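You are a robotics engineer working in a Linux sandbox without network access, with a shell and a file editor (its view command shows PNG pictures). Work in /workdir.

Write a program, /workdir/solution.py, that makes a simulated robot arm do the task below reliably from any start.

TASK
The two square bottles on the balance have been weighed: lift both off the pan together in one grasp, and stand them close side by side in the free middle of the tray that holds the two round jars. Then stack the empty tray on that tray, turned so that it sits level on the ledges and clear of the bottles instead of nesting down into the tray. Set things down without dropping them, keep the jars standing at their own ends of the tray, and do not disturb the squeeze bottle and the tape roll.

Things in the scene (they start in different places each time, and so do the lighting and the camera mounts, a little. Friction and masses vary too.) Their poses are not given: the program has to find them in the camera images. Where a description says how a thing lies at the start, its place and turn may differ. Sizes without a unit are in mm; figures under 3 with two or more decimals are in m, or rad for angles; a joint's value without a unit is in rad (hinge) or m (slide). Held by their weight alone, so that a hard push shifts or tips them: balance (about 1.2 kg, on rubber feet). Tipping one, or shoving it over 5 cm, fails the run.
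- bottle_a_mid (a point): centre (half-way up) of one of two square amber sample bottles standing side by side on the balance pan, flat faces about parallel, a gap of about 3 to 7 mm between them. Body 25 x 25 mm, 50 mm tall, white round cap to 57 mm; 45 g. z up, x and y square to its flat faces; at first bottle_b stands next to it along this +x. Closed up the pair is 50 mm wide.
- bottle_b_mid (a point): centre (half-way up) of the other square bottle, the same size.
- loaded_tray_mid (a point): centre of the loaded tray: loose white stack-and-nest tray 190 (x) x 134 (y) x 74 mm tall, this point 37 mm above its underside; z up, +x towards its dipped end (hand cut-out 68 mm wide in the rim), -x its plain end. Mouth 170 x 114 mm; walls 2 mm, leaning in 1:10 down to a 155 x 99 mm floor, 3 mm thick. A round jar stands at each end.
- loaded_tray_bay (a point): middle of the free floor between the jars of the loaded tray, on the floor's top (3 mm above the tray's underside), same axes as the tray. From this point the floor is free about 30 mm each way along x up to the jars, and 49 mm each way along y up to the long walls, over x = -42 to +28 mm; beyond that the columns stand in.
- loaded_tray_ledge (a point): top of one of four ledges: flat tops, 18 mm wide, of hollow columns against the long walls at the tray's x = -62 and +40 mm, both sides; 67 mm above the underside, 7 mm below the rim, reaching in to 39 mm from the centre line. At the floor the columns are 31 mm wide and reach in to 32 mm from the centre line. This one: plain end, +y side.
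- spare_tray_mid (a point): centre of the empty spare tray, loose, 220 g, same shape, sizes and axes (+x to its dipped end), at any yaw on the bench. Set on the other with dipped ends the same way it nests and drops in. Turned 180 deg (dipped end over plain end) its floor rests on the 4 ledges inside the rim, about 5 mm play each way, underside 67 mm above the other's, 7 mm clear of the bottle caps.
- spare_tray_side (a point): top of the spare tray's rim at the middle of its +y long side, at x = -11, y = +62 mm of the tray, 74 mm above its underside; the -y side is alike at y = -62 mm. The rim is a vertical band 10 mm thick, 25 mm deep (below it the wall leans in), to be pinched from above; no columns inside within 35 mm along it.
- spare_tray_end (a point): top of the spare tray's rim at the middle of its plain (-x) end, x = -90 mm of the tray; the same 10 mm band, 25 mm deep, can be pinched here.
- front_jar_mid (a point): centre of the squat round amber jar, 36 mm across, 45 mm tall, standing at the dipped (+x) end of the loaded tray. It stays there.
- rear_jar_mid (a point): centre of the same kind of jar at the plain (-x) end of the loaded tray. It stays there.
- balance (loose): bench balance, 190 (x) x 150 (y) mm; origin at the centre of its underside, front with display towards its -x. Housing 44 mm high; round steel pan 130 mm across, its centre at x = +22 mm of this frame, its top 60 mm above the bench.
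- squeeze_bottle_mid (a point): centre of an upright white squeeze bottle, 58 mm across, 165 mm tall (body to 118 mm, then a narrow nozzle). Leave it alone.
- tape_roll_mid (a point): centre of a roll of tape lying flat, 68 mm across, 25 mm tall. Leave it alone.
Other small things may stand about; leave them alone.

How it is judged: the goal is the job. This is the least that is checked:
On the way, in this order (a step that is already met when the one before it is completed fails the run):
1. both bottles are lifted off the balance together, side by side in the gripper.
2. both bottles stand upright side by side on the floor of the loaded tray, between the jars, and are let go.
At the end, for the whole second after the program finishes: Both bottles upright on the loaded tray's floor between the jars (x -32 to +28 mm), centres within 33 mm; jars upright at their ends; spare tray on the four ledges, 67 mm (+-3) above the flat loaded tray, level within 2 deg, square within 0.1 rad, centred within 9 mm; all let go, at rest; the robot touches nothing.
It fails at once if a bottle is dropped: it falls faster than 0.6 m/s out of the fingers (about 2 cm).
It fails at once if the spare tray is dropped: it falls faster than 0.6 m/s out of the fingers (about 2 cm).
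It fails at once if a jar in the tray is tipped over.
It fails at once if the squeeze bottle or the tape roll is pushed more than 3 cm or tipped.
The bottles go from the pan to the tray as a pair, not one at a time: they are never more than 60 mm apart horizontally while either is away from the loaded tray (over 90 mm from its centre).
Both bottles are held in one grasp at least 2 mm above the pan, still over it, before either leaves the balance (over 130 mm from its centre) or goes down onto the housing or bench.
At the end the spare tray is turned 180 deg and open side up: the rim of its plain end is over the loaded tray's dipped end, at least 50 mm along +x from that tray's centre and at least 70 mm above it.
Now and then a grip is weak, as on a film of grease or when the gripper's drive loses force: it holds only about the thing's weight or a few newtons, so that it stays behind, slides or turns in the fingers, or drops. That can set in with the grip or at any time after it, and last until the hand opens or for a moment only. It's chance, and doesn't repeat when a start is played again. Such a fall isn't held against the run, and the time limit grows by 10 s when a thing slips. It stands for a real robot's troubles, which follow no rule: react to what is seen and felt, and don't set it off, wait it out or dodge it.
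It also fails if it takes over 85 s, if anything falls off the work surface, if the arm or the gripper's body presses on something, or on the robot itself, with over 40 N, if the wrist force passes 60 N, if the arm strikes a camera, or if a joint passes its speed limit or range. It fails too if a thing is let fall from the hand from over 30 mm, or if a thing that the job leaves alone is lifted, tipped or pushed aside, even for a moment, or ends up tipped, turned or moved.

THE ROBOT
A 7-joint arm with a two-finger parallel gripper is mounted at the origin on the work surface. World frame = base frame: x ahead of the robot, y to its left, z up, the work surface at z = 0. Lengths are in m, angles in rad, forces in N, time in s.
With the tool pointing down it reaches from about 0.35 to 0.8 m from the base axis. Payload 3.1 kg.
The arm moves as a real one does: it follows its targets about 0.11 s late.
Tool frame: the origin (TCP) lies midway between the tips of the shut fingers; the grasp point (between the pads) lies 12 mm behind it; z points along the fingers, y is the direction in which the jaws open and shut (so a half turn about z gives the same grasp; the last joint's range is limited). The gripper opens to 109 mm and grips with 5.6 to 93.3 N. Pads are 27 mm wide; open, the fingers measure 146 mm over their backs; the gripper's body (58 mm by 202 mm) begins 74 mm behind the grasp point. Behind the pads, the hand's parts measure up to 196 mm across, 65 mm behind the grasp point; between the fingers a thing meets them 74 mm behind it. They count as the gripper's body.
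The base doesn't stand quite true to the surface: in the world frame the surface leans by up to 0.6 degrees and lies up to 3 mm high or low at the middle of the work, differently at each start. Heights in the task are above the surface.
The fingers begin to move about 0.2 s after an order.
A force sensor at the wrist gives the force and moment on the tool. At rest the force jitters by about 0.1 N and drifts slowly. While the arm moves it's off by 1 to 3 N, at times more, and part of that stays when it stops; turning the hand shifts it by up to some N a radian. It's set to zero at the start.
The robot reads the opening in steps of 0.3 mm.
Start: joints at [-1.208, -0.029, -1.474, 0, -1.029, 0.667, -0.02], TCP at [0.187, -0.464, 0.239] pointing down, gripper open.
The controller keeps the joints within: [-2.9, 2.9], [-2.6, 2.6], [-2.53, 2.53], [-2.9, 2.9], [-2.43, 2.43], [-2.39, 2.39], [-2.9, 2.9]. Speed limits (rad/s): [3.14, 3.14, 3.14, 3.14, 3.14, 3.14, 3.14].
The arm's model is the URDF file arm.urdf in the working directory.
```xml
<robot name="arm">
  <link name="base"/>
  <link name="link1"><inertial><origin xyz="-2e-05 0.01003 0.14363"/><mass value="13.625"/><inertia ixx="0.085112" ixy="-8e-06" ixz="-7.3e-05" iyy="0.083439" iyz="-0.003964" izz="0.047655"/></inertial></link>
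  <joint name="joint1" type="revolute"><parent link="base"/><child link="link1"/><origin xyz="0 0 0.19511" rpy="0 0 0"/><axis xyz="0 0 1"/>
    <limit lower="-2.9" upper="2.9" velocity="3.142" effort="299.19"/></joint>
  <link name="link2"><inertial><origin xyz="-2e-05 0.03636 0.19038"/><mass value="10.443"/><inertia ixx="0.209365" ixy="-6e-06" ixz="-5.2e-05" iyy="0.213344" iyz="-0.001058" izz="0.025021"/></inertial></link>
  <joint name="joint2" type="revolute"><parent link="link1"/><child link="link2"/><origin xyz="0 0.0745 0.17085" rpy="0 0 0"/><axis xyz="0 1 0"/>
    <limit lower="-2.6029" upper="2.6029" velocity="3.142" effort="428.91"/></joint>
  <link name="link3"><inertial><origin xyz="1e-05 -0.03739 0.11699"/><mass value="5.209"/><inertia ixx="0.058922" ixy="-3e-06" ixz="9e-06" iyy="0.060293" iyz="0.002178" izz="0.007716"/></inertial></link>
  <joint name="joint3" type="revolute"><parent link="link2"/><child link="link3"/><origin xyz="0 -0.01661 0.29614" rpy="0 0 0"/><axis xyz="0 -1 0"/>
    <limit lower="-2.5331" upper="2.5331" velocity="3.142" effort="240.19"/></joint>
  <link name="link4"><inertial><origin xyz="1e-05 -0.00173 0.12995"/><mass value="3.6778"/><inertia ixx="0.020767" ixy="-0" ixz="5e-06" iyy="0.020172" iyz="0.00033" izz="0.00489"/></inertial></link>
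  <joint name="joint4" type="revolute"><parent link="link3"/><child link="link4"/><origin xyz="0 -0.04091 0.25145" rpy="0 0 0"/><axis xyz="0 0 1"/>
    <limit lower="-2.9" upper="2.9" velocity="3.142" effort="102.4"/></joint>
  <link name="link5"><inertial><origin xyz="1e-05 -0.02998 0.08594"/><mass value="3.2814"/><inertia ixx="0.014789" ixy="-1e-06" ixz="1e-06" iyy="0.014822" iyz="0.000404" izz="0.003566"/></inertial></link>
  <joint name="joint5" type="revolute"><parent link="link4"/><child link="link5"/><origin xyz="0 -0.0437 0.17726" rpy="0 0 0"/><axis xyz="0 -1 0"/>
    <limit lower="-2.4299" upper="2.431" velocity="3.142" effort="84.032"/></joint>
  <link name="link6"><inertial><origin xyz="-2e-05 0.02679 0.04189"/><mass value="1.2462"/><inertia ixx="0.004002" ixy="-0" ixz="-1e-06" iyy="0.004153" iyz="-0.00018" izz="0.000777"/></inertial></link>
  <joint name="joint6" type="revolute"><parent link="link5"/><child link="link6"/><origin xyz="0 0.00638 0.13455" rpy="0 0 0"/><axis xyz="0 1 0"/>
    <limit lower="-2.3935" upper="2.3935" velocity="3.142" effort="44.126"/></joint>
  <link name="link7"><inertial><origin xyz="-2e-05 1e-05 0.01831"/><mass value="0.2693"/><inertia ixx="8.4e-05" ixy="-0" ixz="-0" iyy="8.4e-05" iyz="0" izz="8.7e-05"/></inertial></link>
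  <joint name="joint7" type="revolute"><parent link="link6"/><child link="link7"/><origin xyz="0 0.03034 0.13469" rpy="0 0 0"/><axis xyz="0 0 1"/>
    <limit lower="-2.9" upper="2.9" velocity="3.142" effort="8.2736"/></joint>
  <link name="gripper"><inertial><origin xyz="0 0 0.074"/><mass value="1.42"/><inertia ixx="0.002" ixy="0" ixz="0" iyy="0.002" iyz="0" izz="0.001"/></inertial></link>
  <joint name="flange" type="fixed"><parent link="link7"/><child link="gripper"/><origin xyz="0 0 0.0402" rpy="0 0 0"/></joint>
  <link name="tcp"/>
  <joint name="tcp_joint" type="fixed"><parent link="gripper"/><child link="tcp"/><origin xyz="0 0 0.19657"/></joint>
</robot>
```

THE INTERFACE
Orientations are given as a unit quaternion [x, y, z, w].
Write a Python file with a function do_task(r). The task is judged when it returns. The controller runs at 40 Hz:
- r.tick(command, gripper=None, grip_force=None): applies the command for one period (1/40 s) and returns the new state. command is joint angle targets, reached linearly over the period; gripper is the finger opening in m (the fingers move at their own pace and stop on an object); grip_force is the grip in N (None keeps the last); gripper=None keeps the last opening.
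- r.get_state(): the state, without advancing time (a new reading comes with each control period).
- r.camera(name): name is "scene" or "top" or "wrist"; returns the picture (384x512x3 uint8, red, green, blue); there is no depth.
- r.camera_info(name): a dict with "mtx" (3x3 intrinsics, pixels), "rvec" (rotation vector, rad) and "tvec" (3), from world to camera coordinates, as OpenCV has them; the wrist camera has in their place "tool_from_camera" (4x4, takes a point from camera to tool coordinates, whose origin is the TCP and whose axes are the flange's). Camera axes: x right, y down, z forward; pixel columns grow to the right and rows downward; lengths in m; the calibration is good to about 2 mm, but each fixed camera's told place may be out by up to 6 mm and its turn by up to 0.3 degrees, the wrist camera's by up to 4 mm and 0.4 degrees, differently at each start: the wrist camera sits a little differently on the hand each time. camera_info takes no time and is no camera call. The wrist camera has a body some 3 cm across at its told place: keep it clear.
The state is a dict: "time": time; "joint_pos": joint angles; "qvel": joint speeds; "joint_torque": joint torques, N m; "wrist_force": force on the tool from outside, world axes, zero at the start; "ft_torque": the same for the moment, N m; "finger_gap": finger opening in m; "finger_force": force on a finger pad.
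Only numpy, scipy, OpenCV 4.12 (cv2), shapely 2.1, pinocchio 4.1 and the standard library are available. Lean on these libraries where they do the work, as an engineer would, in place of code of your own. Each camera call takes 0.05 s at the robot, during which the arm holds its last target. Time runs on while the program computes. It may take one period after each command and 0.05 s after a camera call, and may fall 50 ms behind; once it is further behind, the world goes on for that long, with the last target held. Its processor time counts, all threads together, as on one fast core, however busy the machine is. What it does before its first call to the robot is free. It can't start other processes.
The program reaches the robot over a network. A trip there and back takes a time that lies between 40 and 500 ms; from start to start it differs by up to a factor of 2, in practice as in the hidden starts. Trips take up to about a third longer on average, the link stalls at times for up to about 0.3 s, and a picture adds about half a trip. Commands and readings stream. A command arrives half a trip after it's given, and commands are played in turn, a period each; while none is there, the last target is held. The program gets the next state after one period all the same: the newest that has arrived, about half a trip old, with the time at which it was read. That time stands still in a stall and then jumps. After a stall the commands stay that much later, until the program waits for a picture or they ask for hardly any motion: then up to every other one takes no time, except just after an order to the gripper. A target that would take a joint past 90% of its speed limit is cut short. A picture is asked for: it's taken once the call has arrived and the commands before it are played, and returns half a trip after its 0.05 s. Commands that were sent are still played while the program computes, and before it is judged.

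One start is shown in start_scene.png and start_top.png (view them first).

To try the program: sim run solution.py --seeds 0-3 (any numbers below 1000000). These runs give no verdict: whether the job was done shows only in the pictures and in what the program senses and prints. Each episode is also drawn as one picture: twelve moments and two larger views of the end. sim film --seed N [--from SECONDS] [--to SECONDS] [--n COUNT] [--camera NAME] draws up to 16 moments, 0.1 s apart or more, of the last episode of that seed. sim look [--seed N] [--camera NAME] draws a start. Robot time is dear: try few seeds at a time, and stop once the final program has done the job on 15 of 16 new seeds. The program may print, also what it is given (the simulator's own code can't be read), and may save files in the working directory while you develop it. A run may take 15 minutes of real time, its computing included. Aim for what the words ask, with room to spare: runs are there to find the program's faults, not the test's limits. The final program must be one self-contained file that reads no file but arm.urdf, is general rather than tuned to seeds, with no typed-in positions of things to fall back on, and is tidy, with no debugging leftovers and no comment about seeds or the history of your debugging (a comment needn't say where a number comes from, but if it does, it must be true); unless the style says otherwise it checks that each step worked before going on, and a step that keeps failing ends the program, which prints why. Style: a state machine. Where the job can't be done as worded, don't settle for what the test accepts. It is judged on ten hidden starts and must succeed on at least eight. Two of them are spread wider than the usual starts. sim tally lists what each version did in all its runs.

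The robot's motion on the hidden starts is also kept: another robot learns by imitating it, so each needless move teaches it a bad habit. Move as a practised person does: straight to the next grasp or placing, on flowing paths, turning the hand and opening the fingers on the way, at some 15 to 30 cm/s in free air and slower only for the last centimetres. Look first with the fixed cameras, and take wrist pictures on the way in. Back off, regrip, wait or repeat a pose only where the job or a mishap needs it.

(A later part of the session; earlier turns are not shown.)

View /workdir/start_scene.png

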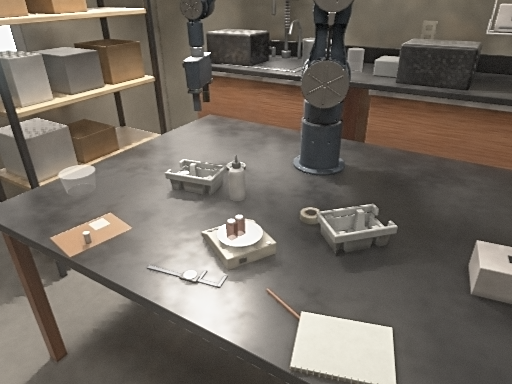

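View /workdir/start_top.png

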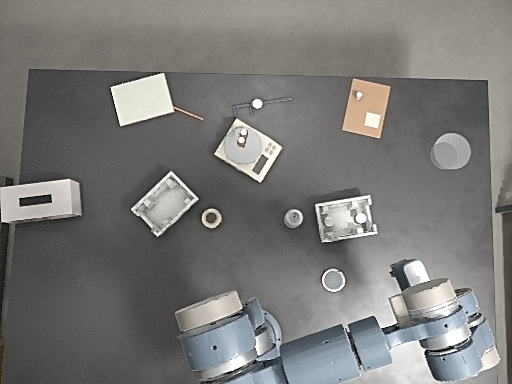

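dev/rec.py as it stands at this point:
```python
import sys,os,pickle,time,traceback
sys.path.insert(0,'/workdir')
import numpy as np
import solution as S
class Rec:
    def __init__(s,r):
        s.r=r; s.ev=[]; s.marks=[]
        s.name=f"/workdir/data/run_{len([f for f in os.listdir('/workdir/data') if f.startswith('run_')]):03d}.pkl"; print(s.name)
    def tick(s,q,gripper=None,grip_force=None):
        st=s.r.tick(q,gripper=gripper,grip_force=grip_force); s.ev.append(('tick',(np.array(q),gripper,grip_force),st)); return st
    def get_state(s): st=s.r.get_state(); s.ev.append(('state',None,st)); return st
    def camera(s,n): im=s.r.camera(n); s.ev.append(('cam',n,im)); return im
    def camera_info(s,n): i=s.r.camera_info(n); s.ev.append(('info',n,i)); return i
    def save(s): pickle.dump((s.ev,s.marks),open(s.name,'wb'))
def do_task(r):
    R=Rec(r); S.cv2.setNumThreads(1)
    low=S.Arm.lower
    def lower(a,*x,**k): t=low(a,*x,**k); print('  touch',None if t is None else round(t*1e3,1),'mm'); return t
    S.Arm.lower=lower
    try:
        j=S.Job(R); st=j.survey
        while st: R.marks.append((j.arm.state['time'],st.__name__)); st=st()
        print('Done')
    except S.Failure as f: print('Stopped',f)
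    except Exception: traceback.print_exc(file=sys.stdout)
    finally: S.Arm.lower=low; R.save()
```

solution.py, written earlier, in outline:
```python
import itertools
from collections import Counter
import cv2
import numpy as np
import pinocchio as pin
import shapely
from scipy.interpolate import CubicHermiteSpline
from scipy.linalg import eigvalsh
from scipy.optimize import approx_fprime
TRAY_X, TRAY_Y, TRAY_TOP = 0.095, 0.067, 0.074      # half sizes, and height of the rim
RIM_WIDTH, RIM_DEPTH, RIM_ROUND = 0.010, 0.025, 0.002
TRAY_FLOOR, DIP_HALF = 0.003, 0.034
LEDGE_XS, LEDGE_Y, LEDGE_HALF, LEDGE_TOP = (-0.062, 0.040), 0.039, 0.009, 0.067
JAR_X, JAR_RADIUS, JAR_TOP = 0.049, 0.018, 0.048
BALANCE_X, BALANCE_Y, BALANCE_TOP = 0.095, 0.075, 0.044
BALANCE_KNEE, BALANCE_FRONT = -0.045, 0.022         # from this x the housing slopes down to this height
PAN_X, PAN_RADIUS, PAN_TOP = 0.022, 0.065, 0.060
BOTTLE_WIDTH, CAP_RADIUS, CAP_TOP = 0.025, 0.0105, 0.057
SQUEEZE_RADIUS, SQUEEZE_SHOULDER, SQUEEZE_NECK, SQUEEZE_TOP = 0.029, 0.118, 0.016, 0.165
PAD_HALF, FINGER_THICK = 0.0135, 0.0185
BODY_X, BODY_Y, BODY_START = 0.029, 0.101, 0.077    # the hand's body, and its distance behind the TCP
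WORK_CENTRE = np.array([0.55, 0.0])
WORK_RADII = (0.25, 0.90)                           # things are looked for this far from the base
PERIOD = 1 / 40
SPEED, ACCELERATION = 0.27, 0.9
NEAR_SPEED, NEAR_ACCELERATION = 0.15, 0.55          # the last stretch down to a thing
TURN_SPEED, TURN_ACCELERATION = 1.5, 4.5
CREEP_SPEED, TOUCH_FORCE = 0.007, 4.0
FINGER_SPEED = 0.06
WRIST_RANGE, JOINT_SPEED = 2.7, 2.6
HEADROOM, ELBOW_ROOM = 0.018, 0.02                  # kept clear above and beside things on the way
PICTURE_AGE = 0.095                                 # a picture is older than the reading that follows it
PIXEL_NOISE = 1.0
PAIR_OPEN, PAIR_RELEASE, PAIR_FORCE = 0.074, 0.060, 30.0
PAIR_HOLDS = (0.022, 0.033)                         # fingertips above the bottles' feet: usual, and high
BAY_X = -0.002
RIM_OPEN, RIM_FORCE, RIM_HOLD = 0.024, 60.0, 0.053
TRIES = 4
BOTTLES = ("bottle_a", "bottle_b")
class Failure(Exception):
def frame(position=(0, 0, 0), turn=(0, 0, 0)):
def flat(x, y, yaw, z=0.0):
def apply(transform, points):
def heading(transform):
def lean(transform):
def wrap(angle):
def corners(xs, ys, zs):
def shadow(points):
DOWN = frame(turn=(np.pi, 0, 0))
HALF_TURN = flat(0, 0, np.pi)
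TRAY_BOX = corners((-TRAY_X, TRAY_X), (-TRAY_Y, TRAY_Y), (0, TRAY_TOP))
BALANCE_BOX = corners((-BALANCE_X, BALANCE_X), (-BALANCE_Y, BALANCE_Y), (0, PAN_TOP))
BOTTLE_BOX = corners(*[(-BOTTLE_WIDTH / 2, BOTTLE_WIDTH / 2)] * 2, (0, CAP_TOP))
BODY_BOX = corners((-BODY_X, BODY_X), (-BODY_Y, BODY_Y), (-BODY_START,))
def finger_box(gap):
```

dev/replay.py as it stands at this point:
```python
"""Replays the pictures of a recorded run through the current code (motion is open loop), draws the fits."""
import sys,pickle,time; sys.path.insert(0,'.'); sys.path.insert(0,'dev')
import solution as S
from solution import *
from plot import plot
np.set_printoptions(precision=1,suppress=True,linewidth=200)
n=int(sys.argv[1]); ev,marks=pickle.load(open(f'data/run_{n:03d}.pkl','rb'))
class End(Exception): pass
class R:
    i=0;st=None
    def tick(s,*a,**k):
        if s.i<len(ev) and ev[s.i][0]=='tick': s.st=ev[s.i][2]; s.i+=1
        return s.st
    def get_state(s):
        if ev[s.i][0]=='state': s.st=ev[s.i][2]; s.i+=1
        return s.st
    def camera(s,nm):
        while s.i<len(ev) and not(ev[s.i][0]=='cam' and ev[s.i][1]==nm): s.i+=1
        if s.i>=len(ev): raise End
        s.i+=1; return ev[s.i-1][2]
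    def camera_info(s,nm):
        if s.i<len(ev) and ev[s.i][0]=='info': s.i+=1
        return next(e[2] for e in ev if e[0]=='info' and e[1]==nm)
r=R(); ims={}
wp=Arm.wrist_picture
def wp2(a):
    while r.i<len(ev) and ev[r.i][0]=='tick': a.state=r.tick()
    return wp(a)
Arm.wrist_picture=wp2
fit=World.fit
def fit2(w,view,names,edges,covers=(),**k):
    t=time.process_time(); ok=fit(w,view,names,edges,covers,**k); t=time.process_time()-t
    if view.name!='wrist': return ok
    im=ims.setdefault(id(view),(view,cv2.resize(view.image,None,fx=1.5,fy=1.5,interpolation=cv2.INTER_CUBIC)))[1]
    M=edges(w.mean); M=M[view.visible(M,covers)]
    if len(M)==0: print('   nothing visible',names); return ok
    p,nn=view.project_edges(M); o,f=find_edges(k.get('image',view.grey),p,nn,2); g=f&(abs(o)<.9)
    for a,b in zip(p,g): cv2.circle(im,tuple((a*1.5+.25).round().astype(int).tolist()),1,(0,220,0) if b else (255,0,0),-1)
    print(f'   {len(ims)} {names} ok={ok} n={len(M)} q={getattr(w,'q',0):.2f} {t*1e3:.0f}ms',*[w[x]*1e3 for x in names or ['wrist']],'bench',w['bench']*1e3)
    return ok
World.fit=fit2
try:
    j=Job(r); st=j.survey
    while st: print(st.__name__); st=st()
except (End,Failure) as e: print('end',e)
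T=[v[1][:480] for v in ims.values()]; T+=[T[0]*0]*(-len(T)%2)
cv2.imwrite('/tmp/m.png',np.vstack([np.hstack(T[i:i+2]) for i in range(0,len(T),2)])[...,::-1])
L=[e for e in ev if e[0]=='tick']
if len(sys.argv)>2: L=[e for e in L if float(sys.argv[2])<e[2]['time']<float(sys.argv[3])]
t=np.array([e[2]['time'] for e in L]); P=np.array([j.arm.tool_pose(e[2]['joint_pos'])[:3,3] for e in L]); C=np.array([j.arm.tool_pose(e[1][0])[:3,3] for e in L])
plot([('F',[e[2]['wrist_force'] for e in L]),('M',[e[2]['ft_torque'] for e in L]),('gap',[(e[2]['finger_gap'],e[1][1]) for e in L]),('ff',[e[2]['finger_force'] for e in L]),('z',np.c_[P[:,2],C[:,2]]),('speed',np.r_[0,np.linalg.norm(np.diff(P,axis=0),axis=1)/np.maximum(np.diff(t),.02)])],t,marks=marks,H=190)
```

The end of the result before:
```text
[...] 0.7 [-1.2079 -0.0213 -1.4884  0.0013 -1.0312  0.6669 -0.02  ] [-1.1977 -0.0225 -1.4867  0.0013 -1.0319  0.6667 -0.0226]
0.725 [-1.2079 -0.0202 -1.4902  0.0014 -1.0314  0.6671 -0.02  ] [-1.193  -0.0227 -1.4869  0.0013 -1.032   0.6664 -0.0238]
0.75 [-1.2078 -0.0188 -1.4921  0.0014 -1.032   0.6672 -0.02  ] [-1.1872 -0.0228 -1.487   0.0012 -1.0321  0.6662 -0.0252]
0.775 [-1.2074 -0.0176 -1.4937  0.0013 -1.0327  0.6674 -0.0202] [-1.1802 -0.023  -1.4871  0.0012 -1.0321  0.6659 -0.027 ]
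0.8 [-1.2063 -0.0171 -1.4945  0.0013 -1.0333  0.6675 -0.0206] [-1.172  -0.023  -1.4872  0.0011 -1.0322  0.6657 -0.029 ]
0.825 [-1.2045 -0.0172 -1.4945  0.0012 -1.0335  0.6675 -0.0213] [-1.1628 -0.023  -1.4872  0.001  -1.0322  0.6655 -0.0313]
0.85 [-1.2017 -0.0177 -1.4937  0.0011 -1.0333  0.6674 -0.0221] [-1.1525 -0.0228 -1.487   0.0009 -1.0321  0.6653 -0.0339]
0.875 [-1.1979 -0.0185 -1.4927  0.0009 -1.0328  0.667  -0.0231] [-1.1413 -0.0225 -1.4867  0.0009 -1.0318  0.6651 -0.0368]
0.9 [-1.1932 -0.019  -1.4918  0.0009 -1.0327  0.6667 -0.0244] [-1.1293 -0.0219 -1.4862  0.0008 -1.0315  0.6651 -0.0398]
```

```bash
cd /workdir; sim run dev/rec.py --seeds 0-5 | grep -v drawn
```

```text
seed 0: ran (21.96 s, 0.47 s of it while the program computed)
  peaks (forces smoothed over 0.04 s; joint_speed as a share of its limit): {'wrist_N': 5.5, 'joint_speed': 0.39}
  printed:
    /workdir/data/run_001.pkl
       scores [0.49, 0.36]
      touch -0.8 mm
       scores [0.56, 0.39]
      touch 1.4 mm
       scores [0.55, 0.42]
    stack [-0.3 -0.   1.6] [0.4  0.14]
    Done
seed 1: ran (16.88 s, 0.5 s of it while the program computed)
  peaks (forces smoothed over 0.04 s; joint_speed as a share of its limit): {'wrist_N': 3.06, 'joint_speed': 0.47}
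  printed:
    /workdir/data/run_001.pkl
    9.6 s: the bottles slipped out of the fingers; trying again
    12.3 s: the two bottles aren't seen standing side by side; trying again
    13.6 s: the two bottles aren't seen standing side by side; trying again
    Stopped the two bottles aren't seen standing side by side, after 4 tries
seed 2: ran (13.81 s, 0.47 s of it while the program computed)
  peaks (forces smoothed over 0.04 s; joint_speed as a share of its limit): {'wrist_N': 3.79, 'joint_speed': 0.36}
  printed:
    /workdir/data/run_001.pkl
    8.4 s: the bottles slipped out of the fingers; trying again
    10.6 s: the two bottles aren't seen standing side by side; trying again
    11.6 s: the two bottles aren't seen standing side by side; trying again
    Stopped the two bottles aren't seen standing side by side, after 4 tries
seed 3: ran (22.97 s, 0.31 s of it while the program computed)
  peaks (forces smoothed over 0.04 s; joint_speed as a share of its limit): {'wrist_N': 9.02, 'joint_speed': 0.41}
  printed:
    /workdir/data/run_001.pkl
       scores [0.48, 0.38]
      touch 0.0 mm
       scores [0.43, 0.28]
      touch 0.5 mm
       scores [0.47, 0.24]
    stack [0.7 1.6 1.1] [ 0.37 -0.01]
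    Done
seed 4: ran (13.43 s, 0.3 s of it while the program computed)
  peaks (forces smoothed over 0.04 s; joint_speed as a share of its limit): {'wrist_N': 3.19, 'joint_speed': 0.39}
  printed:
    /workdir/data/run_002.pkl
    8.2 s: the bottles slipped out of the fingers; trying again
    10.2 s: the two bottles aren't seen standing side by side; trying again
    11.3 s: the two bottles aren't seen standing side by side; trying again
    Stopped the two bottles aren't seen standing side by side, after 4 tries
seed 5: ran (19.89 s, 0.46 s of it while the program computed)
  peaks (forces smoothed over 0.04 s; joint_speed as a share of its limit): {'wrist_N': 7.04, 'joint_speed': 0.34}
  printed:
    /workdir/data/run_002.pkl
       scores [0.58, 0.41]
      touch 0.1 mm
       scores [0.47, 0.38]
      touch 1.0 mm
       scores [0.55, 0.46]
    stack [-0.5  1.7  1.3] [0.81 0.07]
    Done
6 run
```

```bash
cd /workdir; sed -i "s|s.name=f.*|s.id=int.from_bytes(os.urandom(3))%900000+100000; s.name=f'/workdir/data/run_{s.id}.pkl'; print('rec',s.id)|" dev/rec.py; ls -t pics | head -7; python dev/replay.py 1 | head -12;  python dev/replay.py 2 | head -12
```

```bash
cd /workdir; sim film --seed 2 --from 6.5 --to 9 --n 12 --camera wrist
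```

```text
film_11_5.png
film_11_4.png
film_11_3.png
film_11_2.png
film_11_1.png
film_11_0.png
film_5_0.png
survey
reach_bottles
   1 [] ok=True n=26 q=1.00 10ms [-0.2 -0.1  1.8  0.2 -0.   0. ] bench [ 0.9  1.4 -0.9]
   1 ['balance'] ok=True n=84 q=0.96 13ms [555.4 354.2 119.    0.    0.   -0. ] bench [ 1.2  2.6 -3.1]
   1 ('bottle_a', 'bottle_b') ok=True n=58 q=1.00 10ms [  586.6   331.4 -2826.5    60.      0.     -0. ] [  575.6   359.6 -2775.2    60.      0.     -0. ] bench [ 1.4  2.2 -1.2]
grasp_bottles
carry_bottles
   2 [] ok=True n=26 q=0.90 11ms [-0.6 -0.1  2.   0.4  1.4 -1.8] bench [ 1.3  1.9 -1.2]
   2 ['slip_bottle_a', 'slip_bottle_b'] ok=True n=44 q=0.78 17ms [-0.6 -0.   1.5 -0.1  1.8 -0.2] [ 0.6 -0.1  0.8 -0.6 19.3 -0.2] bench [ 1.3  2.  -1.2]
   scores [0.48, 0.38]
   2 ['loaded'] ok=True n=92 q=0.84 20ms [ 603.2 -203.6 1810.7   -0.     0.     0. ] bench [-0.   5.1 -0.8]
place_bottles
survey
reach_bottles
   1 [] ok=True n=26 q=1.00 10ms [-0.9  2.9 -0.3 -1.3 -0.4 -1.1] bench [ 0.5 -1.3 -0.1]
   1 ['balance'] ok=True n=108 q=0.98 14ms [ 444.3 -301.9 6082.4   -0.    -0.    -0. ] bench [-1.1  1.6 -4.7]
   1 ('bottle_a', 'bottle_b') ok=True n=60 q=0.79 10ms [  473.8  -302.9 -2437.4    60.     -0.     -0. ] [  493.7  -324.9 -2422.9    60.      0.     -0. ] bench [-1.4  1.1 -3.5]
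grasp_bottles
carry_bottles
   2 [] ok=True n=26 q=0.93 9ms [-0.9  2.9 -0.9 -1.3 -1.2 -3.3] bench [-1.4  1.2 -3.5]
   2 ['slip_bottle_a', 'slip_bottle_b'] ok=True n=44 q=0.94 14ms [ 0.3 -0.   0.9 -0.4  3.3 -0.2] [ 0.9 -0.1  0.5 -1.   7.9  0.1] bench [-1.3  1.1 -3.6]
   scores [0.58, 0.41]
   2 ['loaded'] ok=True n=78 q=0.92 13ms [ 607.2   13.6 1761.5    0.    -0.    -0. ] bench [-0.8  2.5 -4. ]
place_bottles
```

```text
picture: /workdir/pics/part_0_2.png
```

View /workdir/pics/part_0_2.png

View /workdir/pics/film_11_1.png

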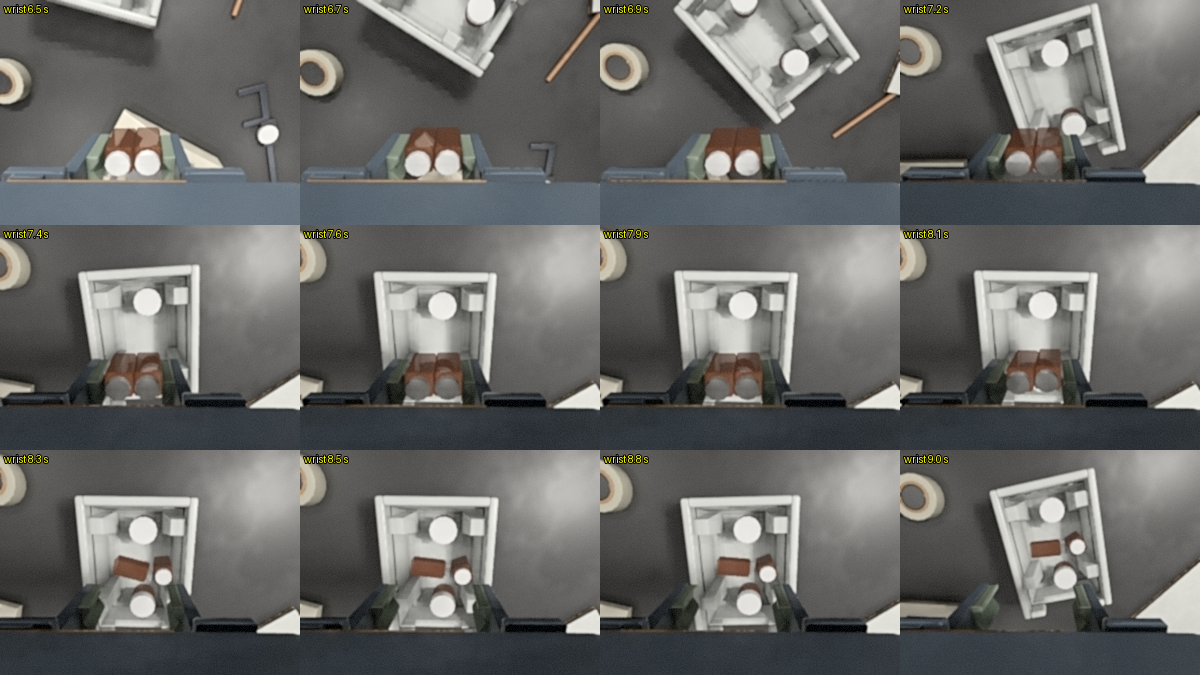

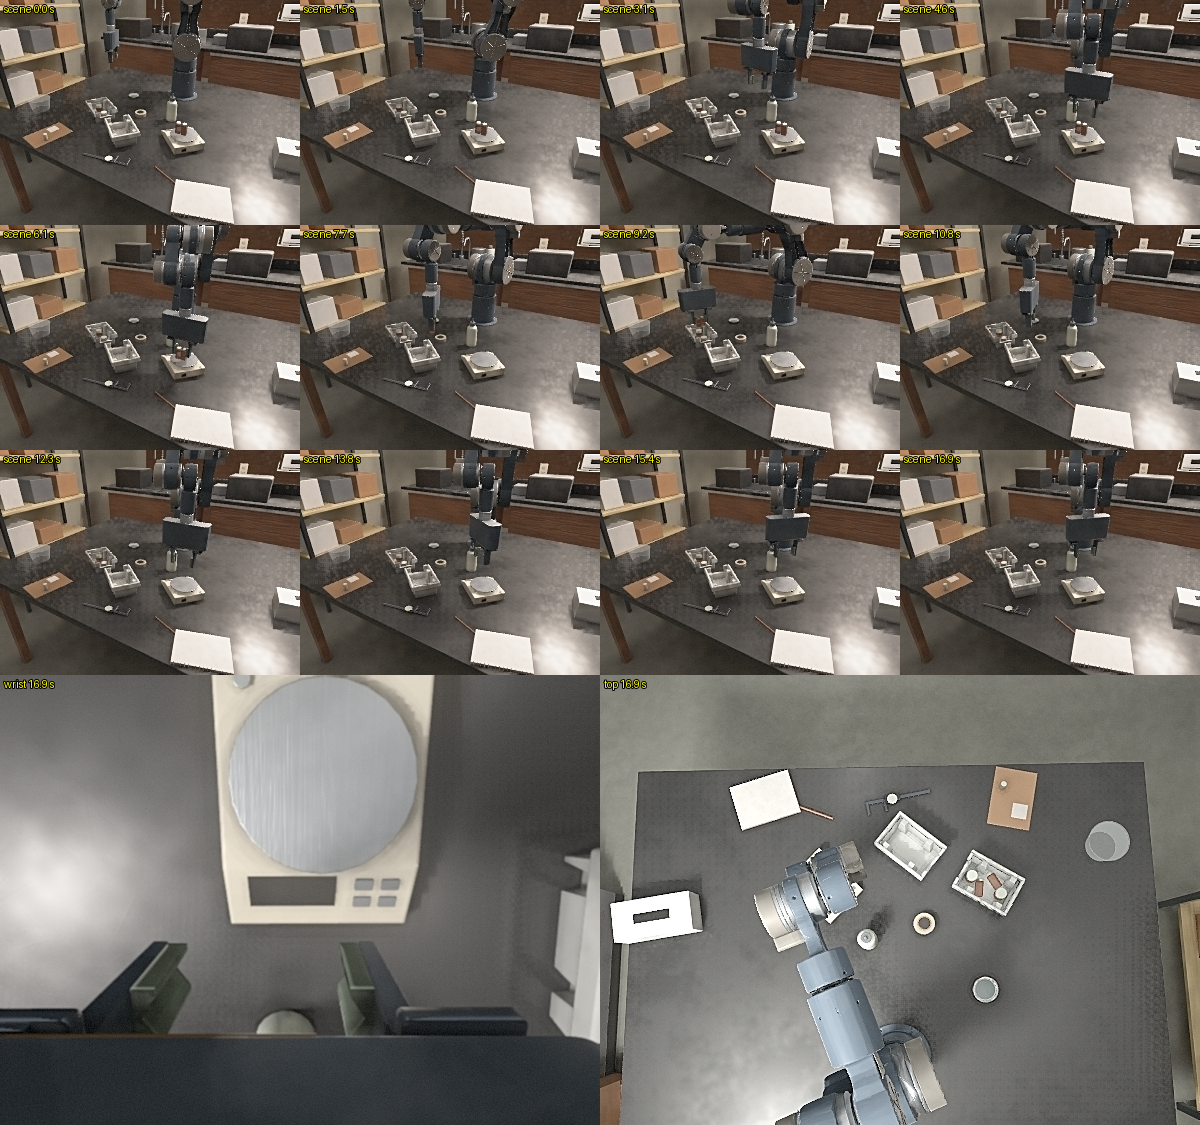

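```bash
cd /workdir; cat > dev/t_cap.py <<'E'
import sys,pickle; sys.path.insert(0,'.')
sys.argv=[0,sys.argv[1]]
import solution as S
from solution import *
f0=World.fit; out=[]
def f(w,view,names,edges,covers=(),**k):
    ok=f0(w,view,names,edges,covers,**k)
    if names and 'bottle' in names[0]:
        M=edges(w.mean).reshape(2,-1,8); im=view.image.astype(np.float32); g=cv2.GaussianBlur(4*(im[...,1]-im[...,0]),(0,0),.6)
        for m in M:
            cap=m[10:23].copy(); cap[:,2]-=.007
            o=[find_edges(g,*view.project_edges(x),4)[0] for x in(cap,m[32:])]
            print('CAP',np.round(o[0],1),'foot',np.round(np.median(o[1]),1))
        c=view.project(M[:,:,:3].reshape(-1,3))[0].mean(0).astype(int); sl=np.s_[c[1]-55:c[1]+35,c[0]-60:c[0]+60]
        out.append(np.vstack([view.image[sl],np.dstack([(g[sl]+220).clip(0,255).astype(np.uint8)]*3)]))
    return ok
World.fit=f
exec(open('dev/replay.py').read())
cv2.imwrite(f'/tmp/c{n}.png',cv2.resize(np.hstack(out),None,fx=3,fy=3,interpolation=cv2.INTER_CUBIC)[...,::-1])
E
for n in 1 2; do python dev/t_cap.py $n | grep CAP; done; python -c "
import cv2,numpy as np
cv2.imwrite('/tmp/m.png',np.vstack([cv2.imread(f'/tmp/c{n}.png') for n in (1,2)]))"
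```

View /tmp/m.png

```text
CAP [-1.4 -1.2 -1.4 -1.5 -1.8 -1.9 -2.1 -1.9 -1.7 -1.9 -1.6 -1.3 -1.6] foot 0.3
CAP [-1.7 -1.9 -1.8 -1.8 -1.7 -1.9 -1.8 -1.9 -1.2 -1.1 -1.4 -1.1 -0.8] foot 0.6
CAP [-1.8 -2.  -2.  -1.7 -2.1 -2.5 -2.2 -2.6 -2.3 -2.2 -2.4 -2.2 -1.6] foot 0.3
CAP [-2.3 -3.  -3.3 -3.6 -4.1 -4.  -4.1 -0.  -0.  -4.1 -4.  -3.4 -2.8] foot 0.3
CAP [-1.7 -1.5 -1.7 -1.6 -1.9 -1.9 -1.8 -1.8 -1.8 -1.6 -1.7 -1.3 -0.8] foot 0.0
CAP [-1.  -1.5 -1.7 -1.8 -2.  -2.5 -2.3 -2.5 -2.3 -2.1 -2.2 -1.6 -1.4] foot 0.2
CAP [-1.8 -2.1 -2.3 -2.2 -2.3 -2.4 -2.3 -1.7 -1.8 -1.2 -0.9 -0.6 -0.9] foot 0.7
CAP [-1.5 -1.3 -1.4 -1.8 -2.  -2.3 -2.3 -2.2 -2.1 -2.  -1.7 -1.6 -1.4] foot -0.0
CAP [-1.2 -1.6 -1.9 -1.9 -2.1 -2.2 -2.  -2.3 -2.2 -1.9 -1.8 -1.4 -1.1] foot 0.2
CAP [-1.4 -2.  -2.2 -2.4 -2.8 -3.1 -3.2 -3.2 -3.2 -3.  -2.7 -2.4 -2. ] foot 0.2
CAP [-1.4 -1.5 -1.8 -1.6 -1.8 -2.3 -2.1 -1.9 -1.6 -1.3 -1.3 -1.1 -0.8] foot 0.1
CAP [-1.1 -1.7 -1.9 -1.9 -2.2 -2.7 -2.6 -2.8 -2.4 -2.3 -2.2 -2.  -1.3] foot -0.0
```

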